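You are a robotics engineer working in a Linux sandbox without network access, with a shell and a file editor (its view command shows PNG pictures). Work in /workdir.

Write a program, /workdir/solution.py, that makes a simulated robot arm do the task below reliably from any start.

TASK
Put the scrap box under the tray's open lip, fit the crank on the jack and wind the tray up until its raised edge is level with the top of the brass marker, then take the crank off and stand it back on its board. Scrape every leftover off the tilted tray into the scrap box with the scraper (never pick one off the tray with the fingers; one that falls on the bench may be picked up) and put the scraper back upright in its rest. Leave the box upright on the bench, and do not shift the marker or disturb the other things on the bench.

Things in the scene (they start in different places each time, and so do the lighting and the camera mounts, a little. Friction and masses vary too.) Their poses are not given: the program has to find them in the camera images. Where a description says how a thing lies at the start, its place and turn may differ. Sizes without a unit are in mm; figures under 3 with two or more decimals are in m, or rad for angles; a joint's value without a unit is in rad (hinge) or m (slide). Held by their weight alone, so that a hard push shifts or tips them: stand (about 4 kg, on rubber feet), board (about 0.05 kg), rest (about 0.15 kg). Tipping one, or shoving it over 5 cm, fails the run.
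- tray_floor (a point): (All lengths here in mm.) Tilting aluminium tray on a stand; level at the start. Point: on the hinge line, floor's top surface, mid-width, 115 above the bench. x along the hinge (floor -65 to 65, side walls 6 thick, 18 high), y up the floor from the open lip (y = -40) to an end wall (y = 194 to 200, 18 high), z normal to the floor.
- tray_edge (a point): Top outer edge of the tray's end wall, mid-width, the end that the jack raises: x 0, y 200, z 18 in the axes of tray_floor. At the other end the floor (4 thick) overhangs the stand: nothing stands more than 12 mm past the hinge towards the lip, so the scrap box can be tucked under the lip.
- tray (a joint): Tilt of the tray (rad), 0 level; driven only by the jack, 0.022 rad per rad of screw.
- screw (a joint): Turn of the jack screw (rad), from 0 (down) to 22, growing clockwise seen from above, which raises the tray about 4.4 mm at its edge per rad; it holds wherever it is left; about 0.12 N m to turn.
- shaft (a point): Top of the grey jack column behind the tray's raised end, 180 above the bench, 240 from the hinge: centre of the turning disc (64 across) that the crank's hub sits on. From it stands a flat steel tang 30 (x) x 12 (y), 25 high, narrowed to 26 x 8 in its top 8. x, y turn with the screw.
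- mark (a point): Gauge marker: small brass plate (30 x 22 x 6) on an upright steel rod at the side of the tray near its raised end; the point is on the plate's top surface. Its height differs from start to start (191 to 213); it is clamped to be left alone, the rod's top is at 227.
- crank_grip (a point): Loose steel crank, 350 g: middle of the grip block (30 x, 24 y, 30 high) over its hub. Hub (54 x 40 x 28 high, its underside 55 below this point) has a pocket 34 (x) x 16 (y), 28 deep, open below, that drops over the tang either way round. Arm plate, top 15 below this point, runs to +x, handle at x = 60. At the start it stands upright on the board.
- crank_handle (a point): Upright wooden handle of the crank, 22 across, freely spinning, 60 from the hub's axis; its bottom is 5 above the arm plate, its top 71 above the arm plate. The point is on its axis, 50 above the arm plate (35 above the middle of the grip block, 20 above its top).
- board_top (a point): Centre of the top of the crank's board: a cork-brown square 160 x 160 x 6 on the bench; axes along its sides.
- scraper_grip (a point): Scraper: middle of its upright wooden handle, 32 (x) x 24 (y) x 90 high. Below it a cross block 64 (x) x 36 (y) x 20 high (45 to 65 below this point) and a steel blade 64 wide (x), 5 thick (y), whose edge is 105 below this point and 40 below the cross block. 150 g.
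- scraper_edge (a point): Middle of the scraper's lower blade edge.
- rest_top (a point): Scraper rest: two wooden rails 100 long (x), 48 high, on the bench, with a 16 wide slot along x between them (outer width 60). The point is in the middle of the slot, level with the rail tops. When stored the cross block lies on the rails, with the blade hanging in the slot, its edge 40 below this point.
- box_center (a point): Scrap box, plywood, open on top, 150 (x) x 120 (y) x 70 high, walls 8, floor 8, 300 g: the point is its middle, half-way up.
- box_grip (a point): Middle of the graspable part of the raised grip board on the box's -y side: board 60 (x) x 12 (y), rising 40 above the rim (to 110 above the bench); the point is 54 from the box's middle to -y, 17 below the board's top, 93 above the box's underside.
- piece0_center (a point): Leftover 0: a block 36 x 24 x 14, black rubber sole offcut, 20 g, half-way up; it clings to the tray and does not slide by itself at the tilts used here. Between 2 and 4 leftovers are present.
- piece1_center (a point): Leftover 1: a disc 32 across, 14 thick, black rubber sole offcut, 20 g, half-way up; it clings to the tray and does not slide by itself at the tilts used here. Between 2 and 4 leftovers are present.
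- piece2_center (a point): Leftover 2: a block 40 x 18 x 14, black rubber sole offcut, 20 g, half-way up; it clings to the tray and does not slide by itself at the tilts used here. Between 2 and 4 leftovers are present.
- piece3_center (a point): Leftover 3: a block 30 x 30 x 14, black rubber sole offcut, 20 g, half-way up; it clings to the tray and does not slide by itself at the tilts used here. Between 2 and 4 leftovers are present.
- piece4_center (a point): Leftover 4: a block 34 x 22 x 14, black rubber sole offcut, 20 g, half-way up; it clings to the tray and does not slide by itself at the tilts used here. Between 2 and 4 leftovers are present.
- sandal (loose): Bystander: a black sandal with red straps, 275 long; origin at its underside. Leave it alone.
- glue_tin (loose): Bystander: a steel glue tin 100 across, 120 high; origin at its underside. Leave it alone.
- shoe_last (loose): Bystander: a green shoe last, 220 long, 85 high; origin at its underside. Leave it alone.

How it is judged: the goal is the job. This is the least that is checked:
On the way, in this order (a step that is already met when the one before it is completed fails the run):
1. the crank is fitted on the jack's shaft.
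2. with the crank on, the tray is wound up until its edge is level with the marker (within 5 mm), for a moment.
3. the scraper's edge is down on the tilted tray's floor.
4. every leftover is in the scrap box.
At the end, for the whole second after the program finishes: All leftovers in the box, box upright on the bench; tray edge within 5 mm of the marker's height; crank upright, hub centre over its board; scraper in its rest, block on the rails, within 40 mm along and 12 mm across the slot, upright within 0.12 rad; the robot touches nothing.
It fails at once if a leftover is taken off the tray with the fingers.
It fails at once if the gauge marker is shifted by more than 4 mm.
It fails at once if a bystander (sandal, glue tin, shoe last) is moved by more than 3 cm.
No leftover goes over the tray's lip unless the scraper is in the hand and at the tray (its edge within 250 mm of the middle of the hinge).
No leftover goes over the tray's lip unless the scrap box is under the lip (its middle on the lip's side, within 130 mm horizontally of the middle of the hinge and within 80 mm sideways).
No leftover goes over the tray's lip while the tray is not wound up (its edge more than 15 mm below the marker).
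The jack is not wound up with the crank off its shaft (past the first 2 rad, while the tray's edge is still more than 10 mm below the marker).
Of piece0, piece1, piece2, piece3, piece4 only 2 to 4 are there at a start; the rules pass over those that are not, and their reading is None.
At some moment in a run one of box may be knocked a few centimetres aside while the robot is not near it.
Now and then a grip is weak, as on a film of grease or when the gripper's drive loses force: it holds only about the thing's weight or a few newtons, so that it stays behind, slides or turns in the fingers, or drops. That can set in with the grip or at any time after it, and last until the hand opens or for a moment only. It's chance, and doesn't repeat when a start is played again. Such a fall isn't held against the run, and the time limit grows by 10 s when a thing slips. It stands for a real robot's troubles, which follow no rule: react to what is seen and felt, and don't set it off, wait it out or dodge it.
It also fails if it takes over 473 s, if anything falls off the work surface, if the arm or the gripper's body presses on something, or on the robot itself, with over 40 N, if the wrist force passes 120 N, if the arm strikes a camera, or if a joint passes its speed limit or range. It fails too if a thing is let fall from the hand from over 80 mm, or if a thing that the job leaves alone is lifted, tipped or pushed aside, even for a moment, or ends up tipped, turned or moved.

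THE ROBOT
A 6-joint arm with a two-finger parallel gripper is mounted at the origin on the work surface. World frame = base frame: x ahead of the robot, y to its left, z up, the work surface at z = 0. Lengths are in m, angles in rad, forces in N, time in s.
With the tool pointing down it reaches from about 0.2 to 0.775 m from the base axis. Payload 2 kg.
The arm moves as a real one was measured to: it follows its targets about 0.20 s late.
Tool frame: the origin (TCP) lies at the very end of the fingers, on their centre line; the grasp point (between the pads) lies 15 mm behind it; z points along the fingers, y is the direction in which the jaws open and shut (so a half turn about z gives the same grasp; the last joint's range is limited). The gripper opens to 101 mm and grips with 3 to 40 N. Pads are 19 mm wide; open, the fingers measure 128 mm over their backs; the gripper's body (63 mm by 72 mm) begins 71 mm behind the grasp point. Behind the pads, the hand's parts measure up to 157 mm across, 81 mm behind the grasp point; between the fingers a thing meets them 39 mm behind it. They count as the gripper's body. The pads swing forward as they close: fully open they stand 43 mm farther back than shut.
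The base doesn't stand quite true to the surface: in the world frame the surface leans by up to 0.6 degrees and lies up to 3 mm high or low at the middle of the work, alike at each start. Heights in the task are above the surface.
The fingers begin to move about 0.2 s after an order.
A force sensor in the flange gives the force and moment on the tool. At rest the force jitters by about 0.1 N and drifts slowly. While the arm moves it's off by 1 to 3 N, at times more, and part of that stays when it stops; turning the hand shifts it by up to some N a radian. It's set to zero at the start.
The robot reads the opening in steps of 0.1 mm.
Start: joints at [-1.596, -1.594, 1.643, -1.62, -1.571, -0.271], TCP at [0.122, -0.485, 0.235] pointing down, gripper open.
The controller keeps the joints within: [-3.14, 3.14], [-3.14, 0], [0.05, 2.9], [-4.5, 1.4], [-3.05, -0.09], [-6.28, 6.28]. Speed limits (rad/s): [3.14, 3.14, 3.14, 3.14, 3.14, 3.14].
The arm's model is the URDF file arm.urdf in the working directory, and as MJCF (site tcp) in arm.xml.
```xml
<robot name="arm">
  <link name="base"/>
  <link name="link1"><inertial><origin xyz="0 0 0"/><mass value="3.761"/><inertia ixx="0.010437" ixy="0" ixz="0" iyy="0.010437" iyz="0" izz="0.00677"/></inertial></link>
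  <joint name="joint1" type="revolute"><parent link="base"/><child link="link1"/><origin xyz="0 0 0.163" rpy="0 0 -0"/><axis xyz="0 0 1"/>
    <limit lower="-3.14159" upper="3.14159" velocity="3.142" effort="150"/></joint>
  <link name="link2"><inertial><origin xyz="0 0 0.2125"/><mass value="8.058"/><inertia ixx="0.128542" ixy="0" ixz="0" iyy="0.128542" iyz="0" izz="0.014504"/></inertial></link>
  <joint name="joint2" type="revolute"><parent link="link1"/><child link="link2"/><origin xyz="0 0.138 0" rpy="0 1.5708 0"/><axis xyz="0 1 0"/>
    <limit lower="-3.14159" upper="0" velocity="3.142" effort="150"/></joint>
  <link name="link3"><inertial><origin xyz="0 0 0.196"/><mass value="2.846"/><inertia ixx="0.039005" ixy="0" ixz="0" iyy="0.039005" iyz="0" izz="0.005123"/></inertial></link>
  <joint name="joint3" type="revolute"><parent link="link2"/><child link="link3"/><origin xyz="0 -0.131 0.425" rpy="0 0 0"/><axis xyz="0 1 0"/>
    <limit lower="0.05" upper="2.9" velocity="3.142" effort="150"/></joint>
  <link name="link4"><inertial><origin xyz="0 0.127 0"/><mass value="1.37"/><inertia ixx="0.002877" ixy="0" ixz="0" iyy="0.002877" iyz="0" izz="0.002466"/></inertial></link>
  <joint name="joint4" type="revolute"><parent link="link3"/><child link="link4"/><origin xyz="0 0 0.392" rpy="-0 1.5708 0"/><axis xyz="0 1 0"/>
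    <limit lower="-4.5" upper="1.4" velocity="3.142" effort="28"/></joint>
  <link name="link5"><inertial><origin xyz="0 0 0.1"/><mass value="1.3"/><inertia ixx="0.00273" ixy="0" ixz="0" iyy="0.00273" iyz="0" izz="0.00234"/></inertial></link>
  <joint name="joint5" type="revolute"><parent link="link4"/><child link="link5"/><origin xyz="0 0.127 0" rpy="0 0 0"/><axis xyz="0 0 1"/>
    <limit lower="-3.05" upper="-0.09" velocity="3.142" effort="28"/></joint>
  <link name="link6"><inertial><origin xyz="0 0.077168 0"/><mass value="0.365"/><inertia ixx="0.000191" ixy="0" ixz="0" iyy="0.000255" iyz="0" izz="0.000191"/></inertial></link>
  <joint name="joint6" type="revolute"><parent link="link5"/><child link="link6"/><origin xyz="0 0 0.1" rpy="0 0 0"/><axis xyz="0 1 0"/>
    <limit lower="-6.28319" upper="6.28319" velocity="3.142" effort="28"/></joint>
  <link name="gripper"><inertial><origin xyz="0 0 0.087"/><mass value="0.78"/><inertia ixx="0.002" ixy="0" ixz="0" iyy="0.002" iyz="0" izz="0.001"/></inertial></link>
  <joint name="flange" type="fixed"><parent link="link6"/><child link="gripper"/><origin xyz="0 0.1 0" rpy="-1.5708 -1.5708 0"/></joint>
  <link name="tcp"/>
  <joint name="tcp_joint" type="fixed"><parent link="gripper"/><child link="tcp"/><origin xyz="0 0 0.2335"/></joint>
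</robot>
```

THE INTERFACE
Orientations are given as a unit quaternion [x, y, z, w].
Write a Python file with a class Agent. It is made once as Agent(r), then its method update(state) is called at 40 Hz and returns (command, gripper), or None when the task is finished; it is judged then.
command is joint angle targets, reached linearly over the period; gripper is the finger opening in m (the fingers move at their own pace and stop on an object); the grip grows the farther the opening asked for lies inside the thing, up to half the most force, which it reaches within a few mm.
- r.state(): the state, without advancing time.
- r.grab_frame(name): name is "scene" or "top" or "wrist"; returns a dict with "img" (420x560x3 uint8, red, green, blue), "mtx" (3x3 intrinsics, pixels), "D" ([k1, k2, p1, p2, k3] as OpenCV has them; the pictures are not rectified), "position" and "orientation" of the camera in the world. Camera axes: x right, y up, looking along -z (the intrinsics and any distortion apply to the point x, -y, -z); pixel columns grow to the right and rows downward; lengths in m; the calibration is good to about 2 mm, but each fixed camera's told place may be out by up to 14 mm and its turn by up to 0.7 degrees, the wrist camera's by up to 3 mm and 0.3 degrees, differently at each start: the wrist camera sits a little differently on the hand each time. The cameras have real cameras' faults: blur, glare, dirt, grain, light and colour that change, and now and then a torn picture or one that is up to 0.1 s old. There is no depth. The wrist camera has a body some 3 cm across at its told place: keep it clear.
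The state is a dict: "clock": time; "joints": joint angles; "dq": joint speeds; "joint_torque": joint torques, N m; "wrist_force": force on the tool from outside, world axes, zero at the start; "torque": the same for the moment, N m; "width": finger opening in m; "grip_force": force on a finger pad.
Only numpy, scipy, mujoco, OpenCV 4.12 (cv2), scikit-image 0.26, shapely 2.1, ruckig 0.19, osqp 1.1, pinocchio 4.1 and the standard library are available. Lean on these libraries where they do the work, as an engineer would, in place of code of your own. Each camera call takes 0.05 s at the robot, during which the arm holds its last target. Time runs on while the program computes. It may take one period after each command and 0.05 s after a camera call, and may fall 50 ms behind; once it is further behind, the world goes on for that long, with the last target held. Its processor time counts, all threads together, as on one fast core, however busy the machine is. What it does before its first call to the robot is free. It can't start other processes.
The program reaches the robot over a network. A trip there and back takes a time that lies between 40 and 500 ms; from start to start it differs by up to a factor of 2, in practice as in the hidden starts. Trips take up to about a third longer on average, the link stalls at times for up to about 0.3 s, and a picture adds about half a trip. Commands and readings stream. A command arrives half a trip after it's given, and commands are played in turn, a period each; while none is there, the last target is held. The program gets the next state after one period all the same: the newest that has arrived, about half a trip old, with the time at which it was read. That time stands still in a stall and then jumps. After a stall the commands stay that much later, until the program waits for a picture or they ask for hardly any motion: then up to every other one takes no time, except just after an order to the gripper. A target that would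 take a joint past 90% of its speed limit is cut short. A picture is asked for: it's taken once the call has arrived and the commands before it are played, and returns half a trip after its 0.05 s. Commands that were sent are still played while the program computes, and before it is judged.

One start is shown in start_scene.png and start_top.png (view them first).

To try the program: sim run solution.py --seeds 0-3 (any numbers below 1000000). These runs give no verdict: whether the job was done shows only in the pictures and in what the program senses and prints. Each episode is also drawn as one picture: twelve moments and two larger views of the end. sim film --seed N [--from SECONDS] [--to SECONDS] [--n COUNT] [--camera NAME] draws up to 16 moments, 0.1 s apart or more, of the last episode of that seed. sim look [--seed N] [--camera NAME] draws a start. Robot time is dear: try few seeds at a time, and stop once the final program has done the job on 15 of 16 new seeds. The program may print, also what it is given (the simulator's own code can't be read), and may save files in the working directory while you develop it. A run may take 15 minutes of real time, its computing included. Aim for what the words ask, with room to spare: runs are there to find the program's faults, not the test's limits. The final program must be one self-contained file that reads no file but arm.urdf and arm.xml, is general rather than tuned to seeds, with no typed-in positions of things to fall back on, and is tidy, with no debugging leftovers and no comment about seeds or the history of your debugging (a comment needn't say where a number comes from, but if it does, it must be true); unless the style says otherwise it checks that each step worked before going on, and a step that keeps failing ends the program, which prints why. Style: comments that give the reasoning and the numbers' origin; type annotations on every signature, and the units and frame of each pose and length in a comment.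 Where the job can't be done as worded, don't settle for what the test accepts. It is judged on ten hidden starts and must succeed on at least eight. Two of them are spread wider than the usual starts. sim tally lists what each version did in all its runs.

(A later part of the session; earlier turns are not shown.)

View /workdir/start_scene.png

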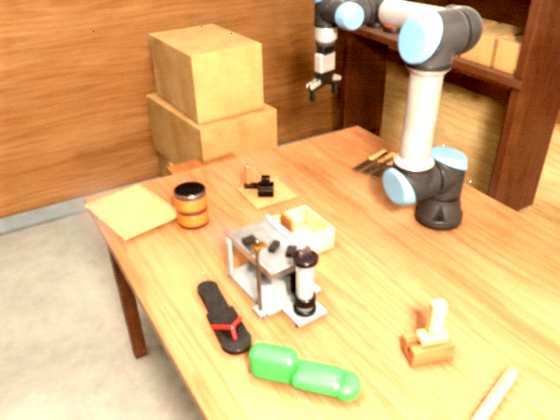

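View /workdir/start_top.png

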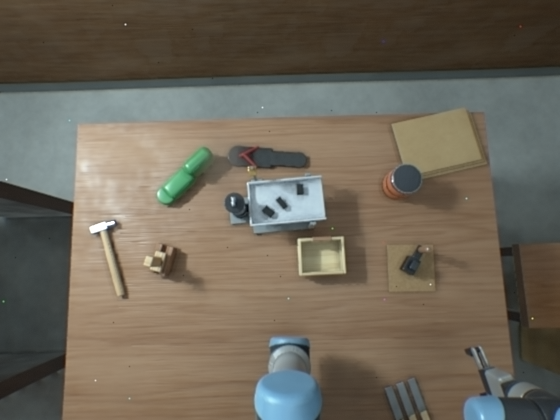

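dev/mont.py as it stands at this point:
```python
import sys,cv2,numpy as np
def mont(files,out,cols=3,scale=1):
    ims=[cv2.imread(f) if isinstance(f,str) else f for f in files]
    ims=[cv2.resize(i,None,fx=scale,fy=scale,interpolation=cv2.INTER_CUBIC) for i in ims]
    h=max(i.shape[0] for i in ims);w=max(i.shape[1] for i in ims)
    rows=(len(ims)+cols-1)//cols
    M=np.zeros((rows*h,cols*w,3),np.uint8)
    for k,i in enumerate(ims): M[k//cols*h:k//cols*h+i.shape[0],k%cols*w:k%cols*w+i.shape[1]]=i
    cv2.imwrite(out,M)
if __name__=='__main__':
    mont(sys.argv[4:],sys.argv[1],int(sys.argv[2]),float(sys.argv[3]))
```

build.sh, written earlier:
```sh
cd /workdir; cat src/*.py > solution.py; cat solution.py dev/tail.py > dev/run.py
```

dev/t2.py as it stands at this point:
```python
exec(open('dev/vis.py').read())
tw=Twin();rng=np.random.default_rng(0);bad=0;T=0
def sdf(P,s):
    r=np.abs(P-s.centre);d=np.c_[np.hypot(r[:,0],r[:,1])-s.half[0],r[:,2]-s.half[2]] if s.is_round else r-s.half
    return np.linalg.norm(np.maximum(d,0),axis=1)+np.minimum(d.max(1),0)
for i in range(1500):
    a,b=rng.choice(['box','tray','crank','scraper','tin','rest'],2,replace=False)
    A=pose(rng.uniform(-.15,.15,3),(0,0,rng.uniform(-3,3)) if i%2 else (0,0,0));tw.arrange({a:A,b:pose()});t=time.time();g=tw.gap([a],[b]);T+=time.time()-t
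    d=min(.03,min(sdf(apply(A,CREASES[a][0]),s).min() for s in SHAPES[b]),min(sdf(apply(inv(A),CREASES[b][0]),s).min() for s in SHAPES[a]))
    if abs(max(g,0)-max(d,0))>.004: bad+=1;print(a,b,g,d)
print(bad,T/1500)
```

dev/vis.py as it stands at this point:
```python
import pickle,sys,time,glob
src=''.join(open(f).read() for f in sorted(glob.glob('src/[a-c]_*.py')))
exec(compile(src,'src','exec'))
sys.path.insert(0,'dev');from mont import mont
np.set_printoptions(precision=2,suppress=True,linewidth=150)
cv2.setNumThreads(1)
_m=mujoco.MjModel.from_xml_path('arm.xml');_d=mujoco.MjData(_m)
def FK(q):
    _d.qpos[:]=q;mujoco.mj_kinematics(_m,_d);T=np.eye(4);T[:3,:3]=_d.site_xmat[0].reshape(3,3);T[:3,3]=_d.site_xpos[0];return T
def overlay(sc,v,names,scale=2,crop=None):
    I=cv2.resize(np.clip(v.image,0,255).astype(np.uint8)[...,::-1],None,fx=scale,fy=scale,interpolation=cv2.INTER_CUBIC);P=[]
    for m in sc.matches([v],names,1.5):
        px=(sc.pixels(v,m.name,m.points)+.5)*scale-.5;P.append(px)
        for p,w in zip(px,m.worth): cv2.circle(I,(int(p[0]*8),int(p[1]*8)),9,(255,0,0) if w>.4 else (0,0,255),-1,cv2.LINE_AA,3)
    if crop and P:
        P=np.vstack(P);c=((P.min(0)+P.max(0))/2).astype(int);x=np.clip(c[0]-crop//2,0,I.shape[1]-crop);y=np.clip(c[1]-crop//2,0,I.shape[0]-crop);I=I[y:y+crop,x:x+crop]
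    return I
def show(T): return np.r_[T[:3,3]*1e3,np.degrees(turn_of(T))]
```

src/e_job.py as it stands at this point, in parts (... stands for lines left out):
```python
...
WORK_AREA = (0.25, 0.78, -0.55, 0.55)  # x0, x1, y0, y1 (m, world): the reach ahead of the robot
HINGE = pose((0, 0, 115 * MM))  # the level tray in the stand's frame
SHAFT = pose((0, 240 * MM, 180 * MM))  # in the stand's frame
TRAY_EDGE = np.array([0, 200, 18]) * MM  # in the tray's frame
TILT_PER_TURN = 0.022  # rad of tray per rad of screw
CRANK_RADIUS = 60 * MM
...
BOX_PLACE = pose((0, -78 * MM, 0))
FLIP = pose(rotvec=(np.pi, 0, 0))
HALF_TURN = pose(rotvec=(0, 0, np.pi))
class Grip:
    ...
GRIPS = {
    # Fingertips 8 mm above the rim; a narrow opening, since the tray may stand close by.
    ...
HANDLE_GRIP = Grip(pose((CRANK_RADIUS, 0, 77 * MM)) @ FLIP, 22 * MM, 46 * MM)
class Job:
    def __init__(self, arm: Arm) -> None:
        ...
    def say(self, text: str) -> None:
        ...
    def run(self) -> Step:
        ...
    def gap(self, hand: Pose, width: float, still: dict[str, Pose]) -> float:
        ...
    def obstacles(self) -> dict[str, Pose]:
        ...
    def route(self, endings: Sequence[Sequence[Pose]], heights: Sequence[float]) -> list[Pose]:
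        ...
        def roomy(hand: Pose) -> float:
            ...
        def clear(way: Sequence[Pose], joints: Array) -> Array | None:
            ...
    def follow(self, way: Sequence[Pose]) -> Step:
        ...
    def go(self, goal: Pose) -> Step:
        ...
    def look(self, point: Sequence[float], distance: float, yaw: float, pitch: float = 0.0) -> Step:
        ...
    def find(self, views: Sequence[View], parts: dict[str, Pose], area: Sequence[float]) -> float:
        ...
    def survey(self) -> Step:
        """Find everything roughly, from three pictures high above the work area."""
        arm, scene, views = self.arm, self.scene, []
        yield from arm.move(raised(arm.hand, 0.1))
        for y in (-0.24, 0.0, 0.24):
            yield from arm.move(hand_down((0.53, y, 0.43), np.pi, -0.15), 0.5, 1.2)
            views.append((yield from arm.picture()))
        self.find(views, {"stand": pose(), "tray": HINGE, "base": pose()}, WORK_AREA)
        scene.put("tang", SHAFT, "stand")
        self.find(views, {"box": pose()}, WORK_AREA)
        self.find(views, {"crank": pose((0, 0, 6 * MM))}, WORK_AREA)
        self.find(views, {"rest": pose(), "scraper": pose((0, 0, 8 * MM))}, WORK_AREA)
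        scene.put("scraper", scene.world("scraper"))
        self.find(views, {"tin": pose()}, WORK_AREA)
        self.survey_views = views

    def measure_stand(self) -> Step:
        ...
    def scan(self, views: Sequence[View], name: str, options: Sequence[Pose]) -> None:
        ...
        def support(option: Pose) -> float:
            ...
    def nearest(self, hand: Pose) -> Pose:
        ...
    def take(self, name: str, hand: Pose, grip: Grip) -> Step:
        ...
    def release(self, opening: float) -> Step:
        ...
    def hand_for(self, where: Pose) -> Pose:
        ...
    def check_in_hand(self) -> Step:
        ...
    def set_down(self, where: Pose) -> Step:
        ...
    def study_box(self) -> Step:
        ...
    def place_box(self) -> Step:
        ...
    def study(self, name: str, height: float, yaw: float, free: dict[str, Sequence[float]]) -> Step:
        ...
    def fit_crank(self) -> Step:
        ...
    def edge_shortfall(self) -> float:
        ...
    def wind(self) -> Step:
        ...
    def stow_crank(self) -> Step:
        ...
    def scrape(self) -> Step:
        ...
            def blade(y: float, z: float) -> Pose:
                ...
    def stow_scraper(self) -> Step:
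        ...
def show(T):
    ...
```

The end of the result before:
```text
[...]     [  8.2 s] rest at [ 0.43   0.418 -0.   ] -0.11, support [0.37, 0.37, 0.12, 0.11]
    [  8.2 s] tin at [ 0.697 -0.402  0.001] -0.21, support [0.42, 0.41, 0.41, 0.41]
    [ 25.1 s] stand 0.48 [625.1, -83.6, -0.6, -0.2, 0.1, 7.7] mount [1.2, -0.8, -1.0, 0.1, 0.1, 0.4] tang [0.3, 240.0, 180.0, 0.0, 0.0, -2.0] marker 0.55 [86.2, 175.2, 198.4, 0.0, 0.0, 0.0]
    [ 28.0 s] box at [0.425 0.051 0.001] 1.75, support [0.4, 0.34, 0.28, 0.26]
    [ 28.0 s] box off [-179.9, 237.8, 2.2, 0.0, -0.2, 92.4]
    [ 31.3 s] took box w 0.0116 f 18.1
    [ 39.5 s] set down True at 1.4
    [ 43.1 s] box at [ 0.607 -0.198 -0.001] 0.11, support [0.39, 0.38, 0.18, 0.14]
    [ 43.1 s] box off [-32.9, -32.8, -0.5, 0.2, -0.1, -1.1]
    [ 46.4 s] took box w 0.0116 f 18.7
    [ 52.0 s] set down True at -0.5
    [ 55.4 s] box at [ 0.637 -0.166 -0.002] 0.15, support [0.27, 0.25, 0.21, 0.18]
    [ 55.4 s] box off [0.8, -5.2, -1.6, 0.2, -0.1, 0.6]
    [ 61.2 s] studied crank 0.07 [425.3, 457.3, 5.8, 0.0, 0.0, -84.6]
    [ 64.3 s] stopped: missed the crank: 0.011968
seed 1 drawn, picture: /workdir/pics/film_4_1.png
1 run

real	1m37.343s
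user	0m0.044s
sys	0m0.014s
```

```bash
cd /workdir; cat > dev/rec.py <<'E'
import pickle,sys,time,glob,os
os.chdir('/workdir')
exec(compile(open('solution.py').read(),'solution.py','exec'))
sys.path.insert(0,'dev');from mont import mont
_v=open('dev/vis.py').read();exec(_v[_v.index('np.set_print'):])
def load(k):
    F=[];L=[];E=None
    with open(f'dev/rec/{k}.pkl','rb') as fh:
        while True:
            try:t,x=pickle.load(fh)
            except Exception:break
            if t=='frame':F.append(x)
            elif t=='log':L.append(x)
            else:E=x
    for i,f in enumerate(F):
        f['view']=make_view(f,f['hand'],f['width']);f['after']=F[i+1] if i+1<len(F) else (E or f)
    return F,np.vstack(L)
def scene_of(f,sc=Scene()):
    sc.local=dict(f['local']);sc.parent=dict(f['parent']);return sc
def plot(L,t0,t1,out='dev/p.png'):
    L=L[(L[:,0]>=t0)&(L[:,0]<=t1)];P=np.array([FK(q)[:3,3] for q in L[:,1:7]])*1e3;C=np.array([FK(q)[:3,3] for q in L[:,15:21]])*1e3
    rows=[('F',L[:,7:10]-L[0,7:10]),('M',L[:,10:13]-L[0,10:13]),('z meas,cmd',np.c_[P[:,2],C[:,2]]),('xy',P[:,:2]-P[0,:2]),('w,grip',np.c_[L[:,13]*1e3,L[:,14]])]
    I=np.full((len(rows)*220,1600,3),255,np.uint8)
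    for k,(n,Y) in enumerate(rows):
        lo,hi=Y.min(),Y.max()+1e-9
        for v in np.linspace(lo,hi,5):
            y=int(k*220+205-(v-lo)/(hi-lo)*190);cv2.line(I,(60,y),(1600,y),(220,220,220));cv2.putText(I,f'{v:.2f}',(0,y),0,.4,(0,0,0))
        cv2.putText(I,n,(70,k*220+12),0,.5,(0,0,0))
        for j in range(Y.shape[1]):cv2.polylines(I,[np.c_[60+(L[:,0]-t0)/(t1-t0)*1530,k*220+205-(Y[:,j]-lo)/(hi-lo)*190].astype(np.int32)],False,[(0,0,255),(0,160,0),(255,0,0)][j])
    for t in np.arange(np.ceil(t0),t1,max(1,int((t1-t0)/25))):x=int(60+(t-t0)/(t1-t0)*1530);cv2.putText(I,f'{t:.0f}',(x,1095),0,.4,(0,0,0));cv2.line(I,(x,0),(x,1085),(235,235,235))
    cv2.imwrite(out,I)
if __name__=='__main__' and len(sys.argv)>2 and sys.argv[0].endswith('rec.py'):
    F,L=load(sys.argv[1])
    if sys.argv[2]=='plot':plot(L,float(sys.argv[3]),float(sys.argv[4]))
    else:
        t0,t1=float(sys.argv[2]),float(sys.argv[3]);out=[]
        for f in F:
            if t0<=f['t']<=t1:
                sc=scene_of(f['after'] if len(sys.argv)<5 else f);I=overlay(sc,f['view'],[n for n in sc.local if n in SHAPES and n not in('base',)],1.15);cv2.putText(I,f"{f['t']:.1f}",(5,20),0,.7,(255,0,0),2);out.append(I)
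        mont(out,'dev/m.png',3)
E
python dev/rec.py 3c5cdc 0 100;python dev/rec.py 3c5cdc plot 28 56
```

View /workdir/dev/m.png

View /workdir/dev/p.png

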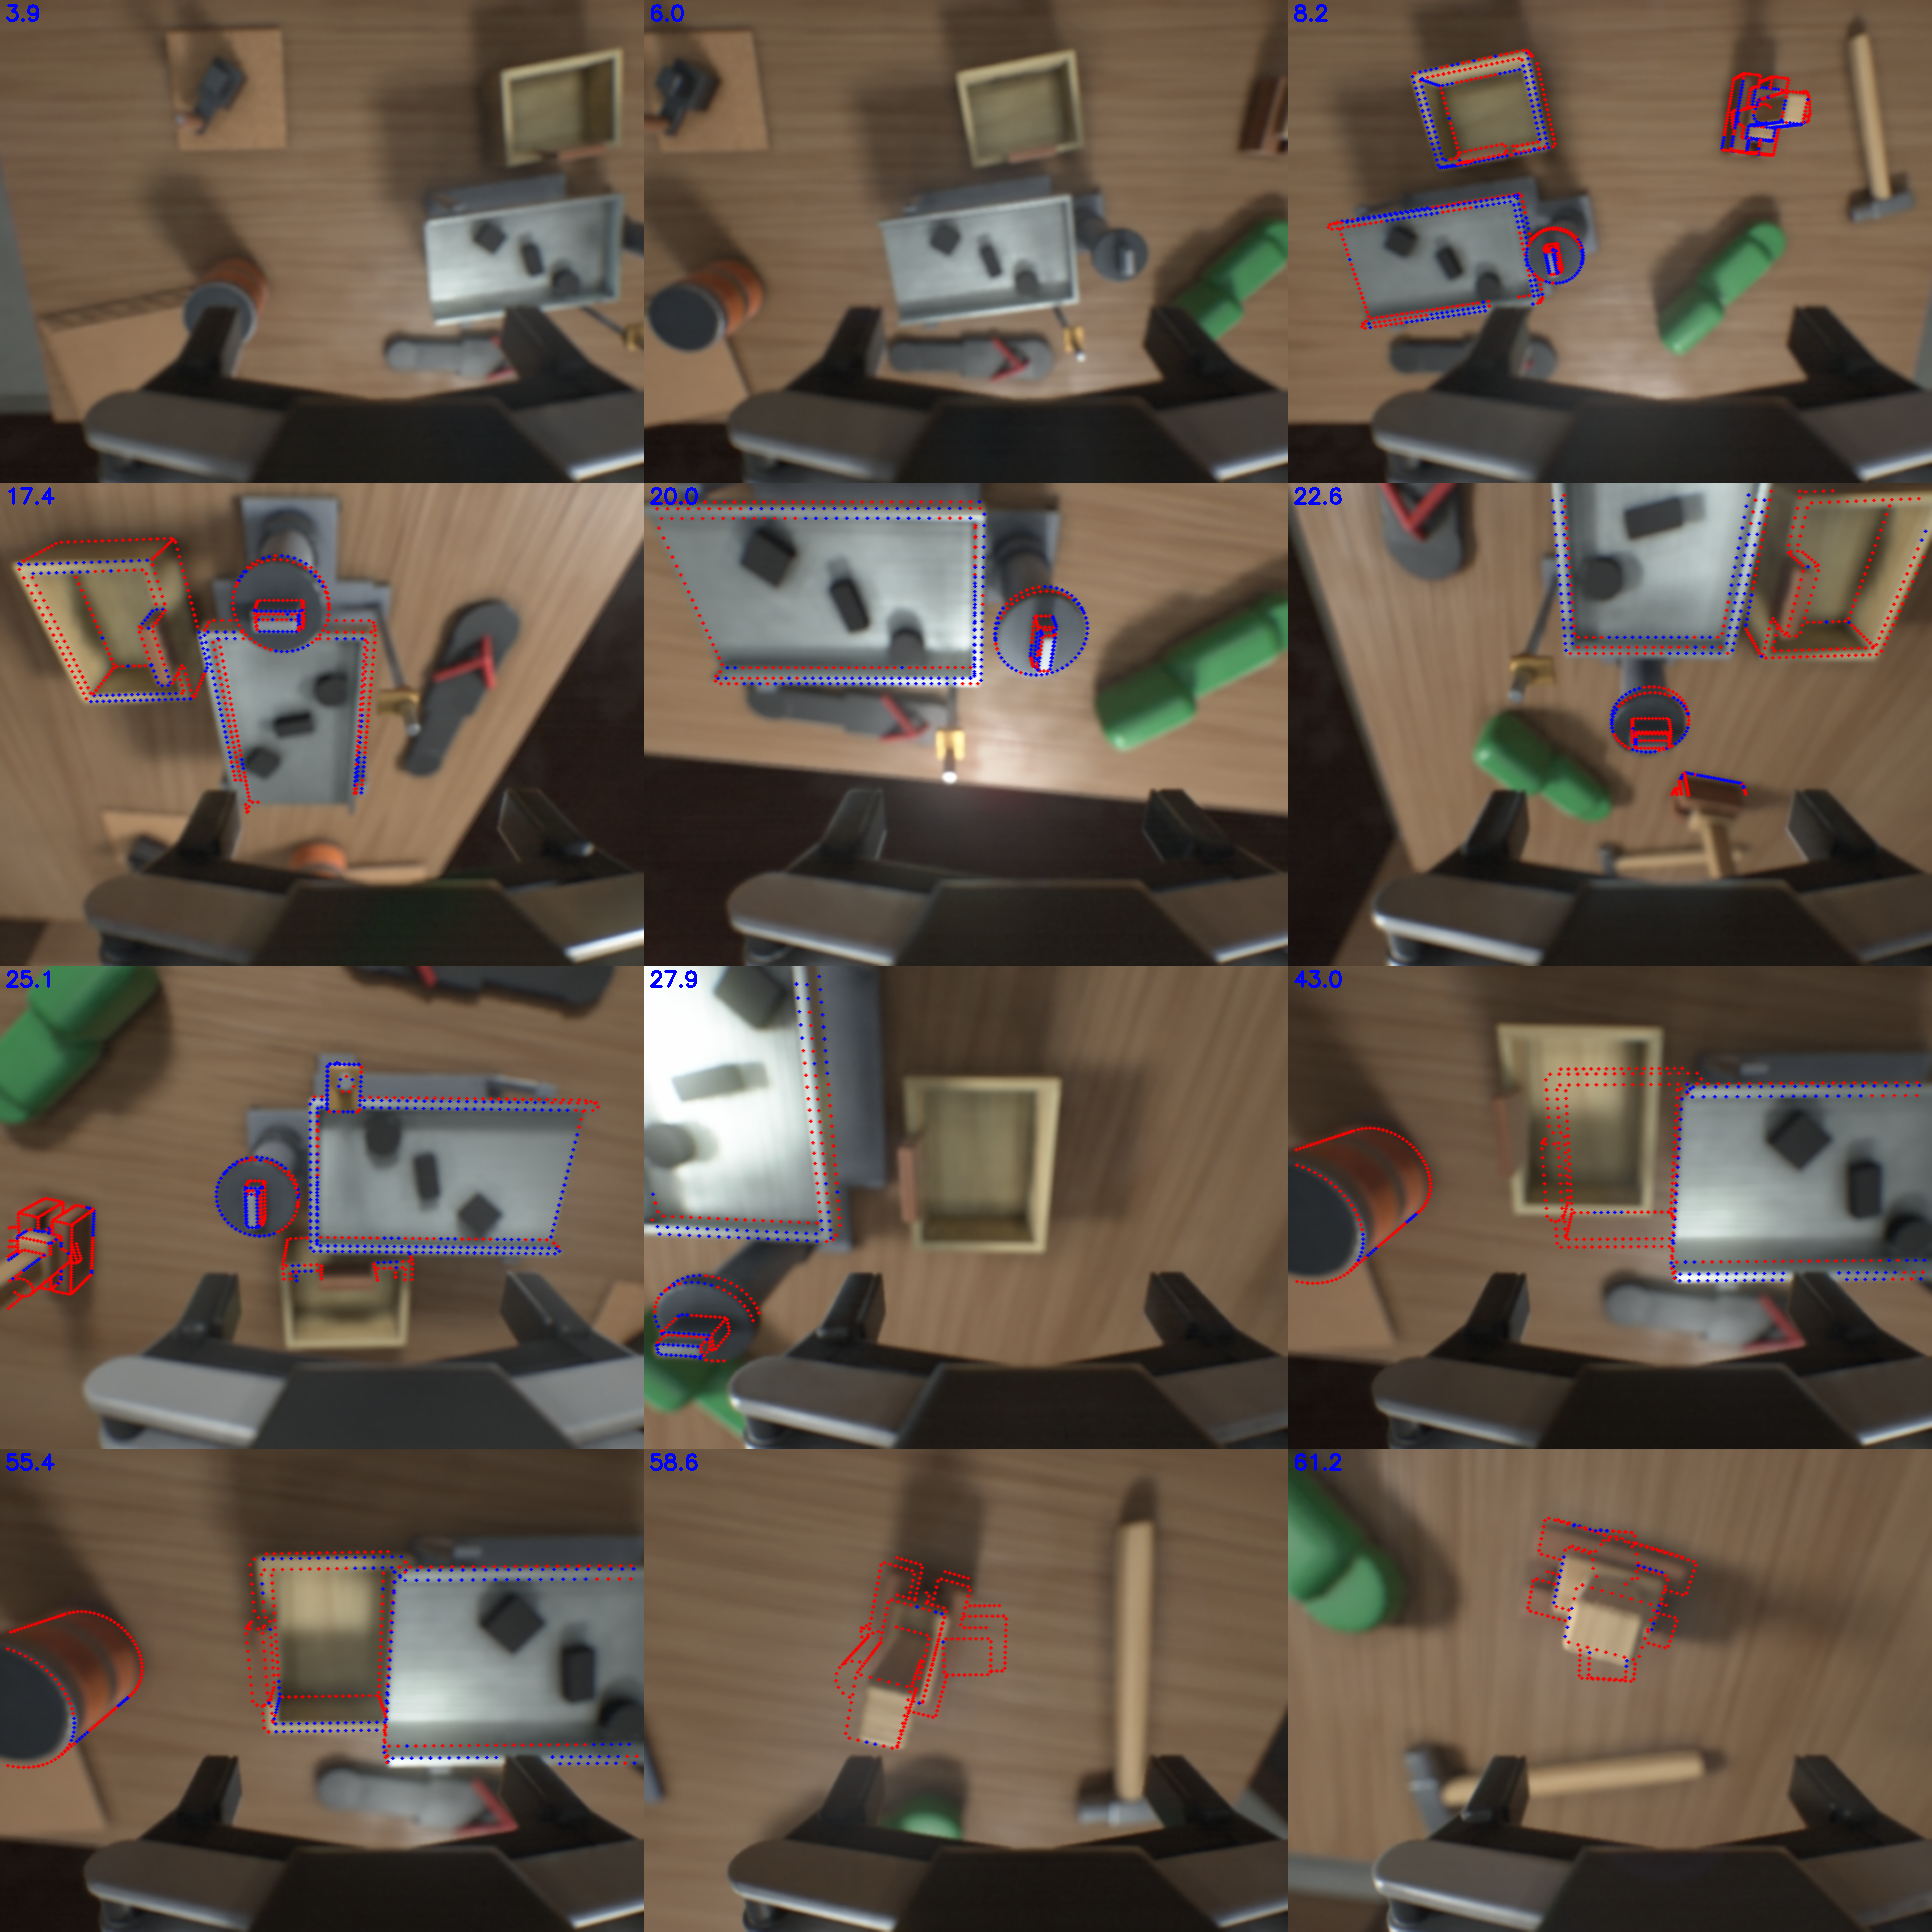

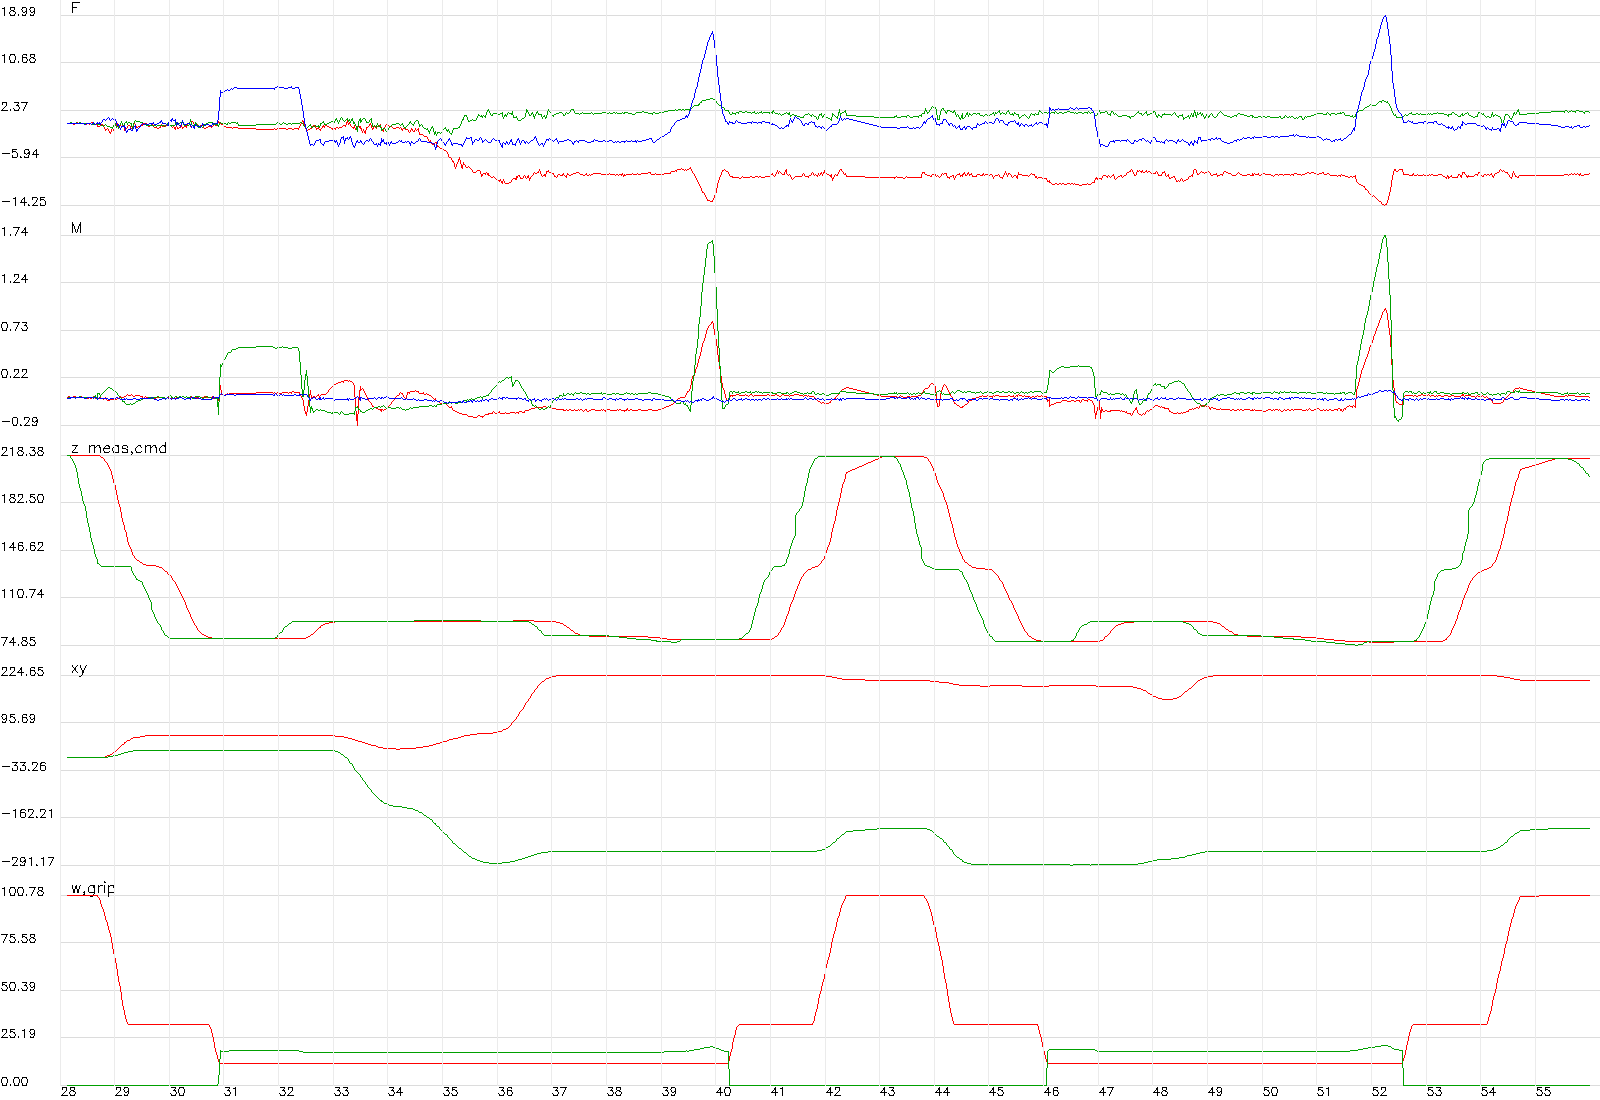

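```bash
cd /workdir; python - <<'E'
p='src/e_job.py';s=open(p).read()
s=s.replace('''        for y in (-0.24, 0.0, 0.24):
            yield from arm.move(hand_down((0.53, y, 0.43), np.pi, -0.15), 0.5, 1.2)
''','''        for x, y in ((0.48, -0.32), (0.54, -0.11), (0.54, 0.11), (0.48, 0.32)):
            yield from arm.move(hand_down((x, y, 0.42), np.pi, -0.15), 0.5, 1.2)
''')
open(p,'w').write(s)
E
sh dev/build.sh; python - <<'E'
s=open('dev/run.py').read()
s=s.replace('''        self.find(views, {"stand": pose(), "tray": HINGE''','''        raise Failure('survey only')
        self.find(views, {"stand": pose(), "tray": HINGE''')
open('dev/sv.py','w').write(s)
E
time sim run dev/sv.py --seeds 9-20 | grep -E "REC|ran|stop" | paste - - - 
```

```text
seed 9: ran (11.29 s)	    REC dev/rec/2603af.pkl	    [  9.7 s] stopped: survey only
seed 10: ran (11.8 s)	    REC dev/rec/390f7b.pkl	    [ 10.1 s] stopped: survey only
seed 11: ran (12.41 s)	    REC dev/rec/c63f65.pkl	    [ 10.7 s] stopped: survey only
seed 12: ran (11.95 s)	    REC dev/rec/22e6b0.pkl	    [ 10.2 s] stopped: survey only
seed 13: ran (12.6 s)	    REC dev/rec/27c509.pkl	    [ 10.8 s] stopped: survey only
seed 14: ran (12.17 s)	    REC dev/rec/be9e73.pkl	    [ 10.5 s] stopped: survey only
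seed 15: ran (11.73 s)	    REC dev/rec/fe7bb2.pkl	    [ 10.1 s] stopped: survey only
seed 16: ran (11.17 s)	    REC dev/rec/d4905b.pkl	    [  9.6 s] stopped: survey only
seed 17: ran (11.4 s)	    REC dev/rec/b552c8.pkl	    [  9.8 s] stopped: survey only
seed 18: ran (11.72 s)	    REC dev/rec/c30ed0.pkl	    [ 10.1 s] stopped: survey only
seed 19: ran (11.46 s)	    REC dev/rec/470cd6.pkl	    [  9.8 s] stopped: survey only
seed 20: ran (12.62 s)	    REC dev/rec/68927e.pkl	    [ 10.8 s] stopped: survey only

real	0m56.581s
user	0m0.042s
sys	0m0.009s
```

```bash
cd /workdir; cat > dev/t2.py <<'E'
exec(open('dev/rec.py').read())
K='2603af 390f7b c63f65 22e6b0 27c509 be9e73 fe7bb2 d4905b b552c8 c30ed0 470cd6 68927e'.split();out=[]
for k in K:
    F=[];fh=open(f'dev/rec/{k}.pkl','rb');F,L=load(k)
    out+=[F[i]['img'][:340,:,::-1] for i in (0,3)]
    v=F[1]['view'];g=np.linalg.norm(np.gradient(v.image[:260],axis=0)*2,axis=2)/2
    print(k,np.median(v.image[:260],(0,1)),np.percentile(g,[25,50,75,90,97]))
mont(out,'dev/m.png',4,.88)
E
python dev/t2.py
```

View /workdir/dev/m.png

```text
2603af [163.   129.16 105.38] [ 0.67  1.4   2.86  5.95 14.  ]
390f7b [183.58 144.91 114.72] [ 0.77  1.7   3.31  7.27 16.86]
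c63f65 [185.11 147.65 107.02] [ 0.89  1.83  3.66  8.14 17.94]
22e6b0 [126.35  99.89  75.1 ] [ 0.64  1.36  2.57  5.68 14.77]
27c509 [164.88 129.54  96.69] [ 0.74  1.63  3.3   7.68 20.42]
be9e73 [169.85 125.46  98.44] [ 0.82  1.63  3.09  6.68 15.78]
fe7bb2 [164.53 133.28 110.44] [ 0.73  1.6   3.04  6.07 16.22]
d4905b [162.82 128.12 103.2 ] [ 0.73  1.62  3.21  7.31 20.33]
b552c8 [141.73 107.1   72.55] [ 0.63  1.34  2.65  6.6  14.39]
c30ed0 [116.89  96.79  73.71] [ 0.46  1.01  2.16  4.4  10.33]
470cd6 [111.22  89.89  68.28] [ 0.53  1.07  2.18  5.39 13.55]
68927e [118.06  96.61  77.76] [ 0.59  1.25  2.62  6.06 13.33]
```

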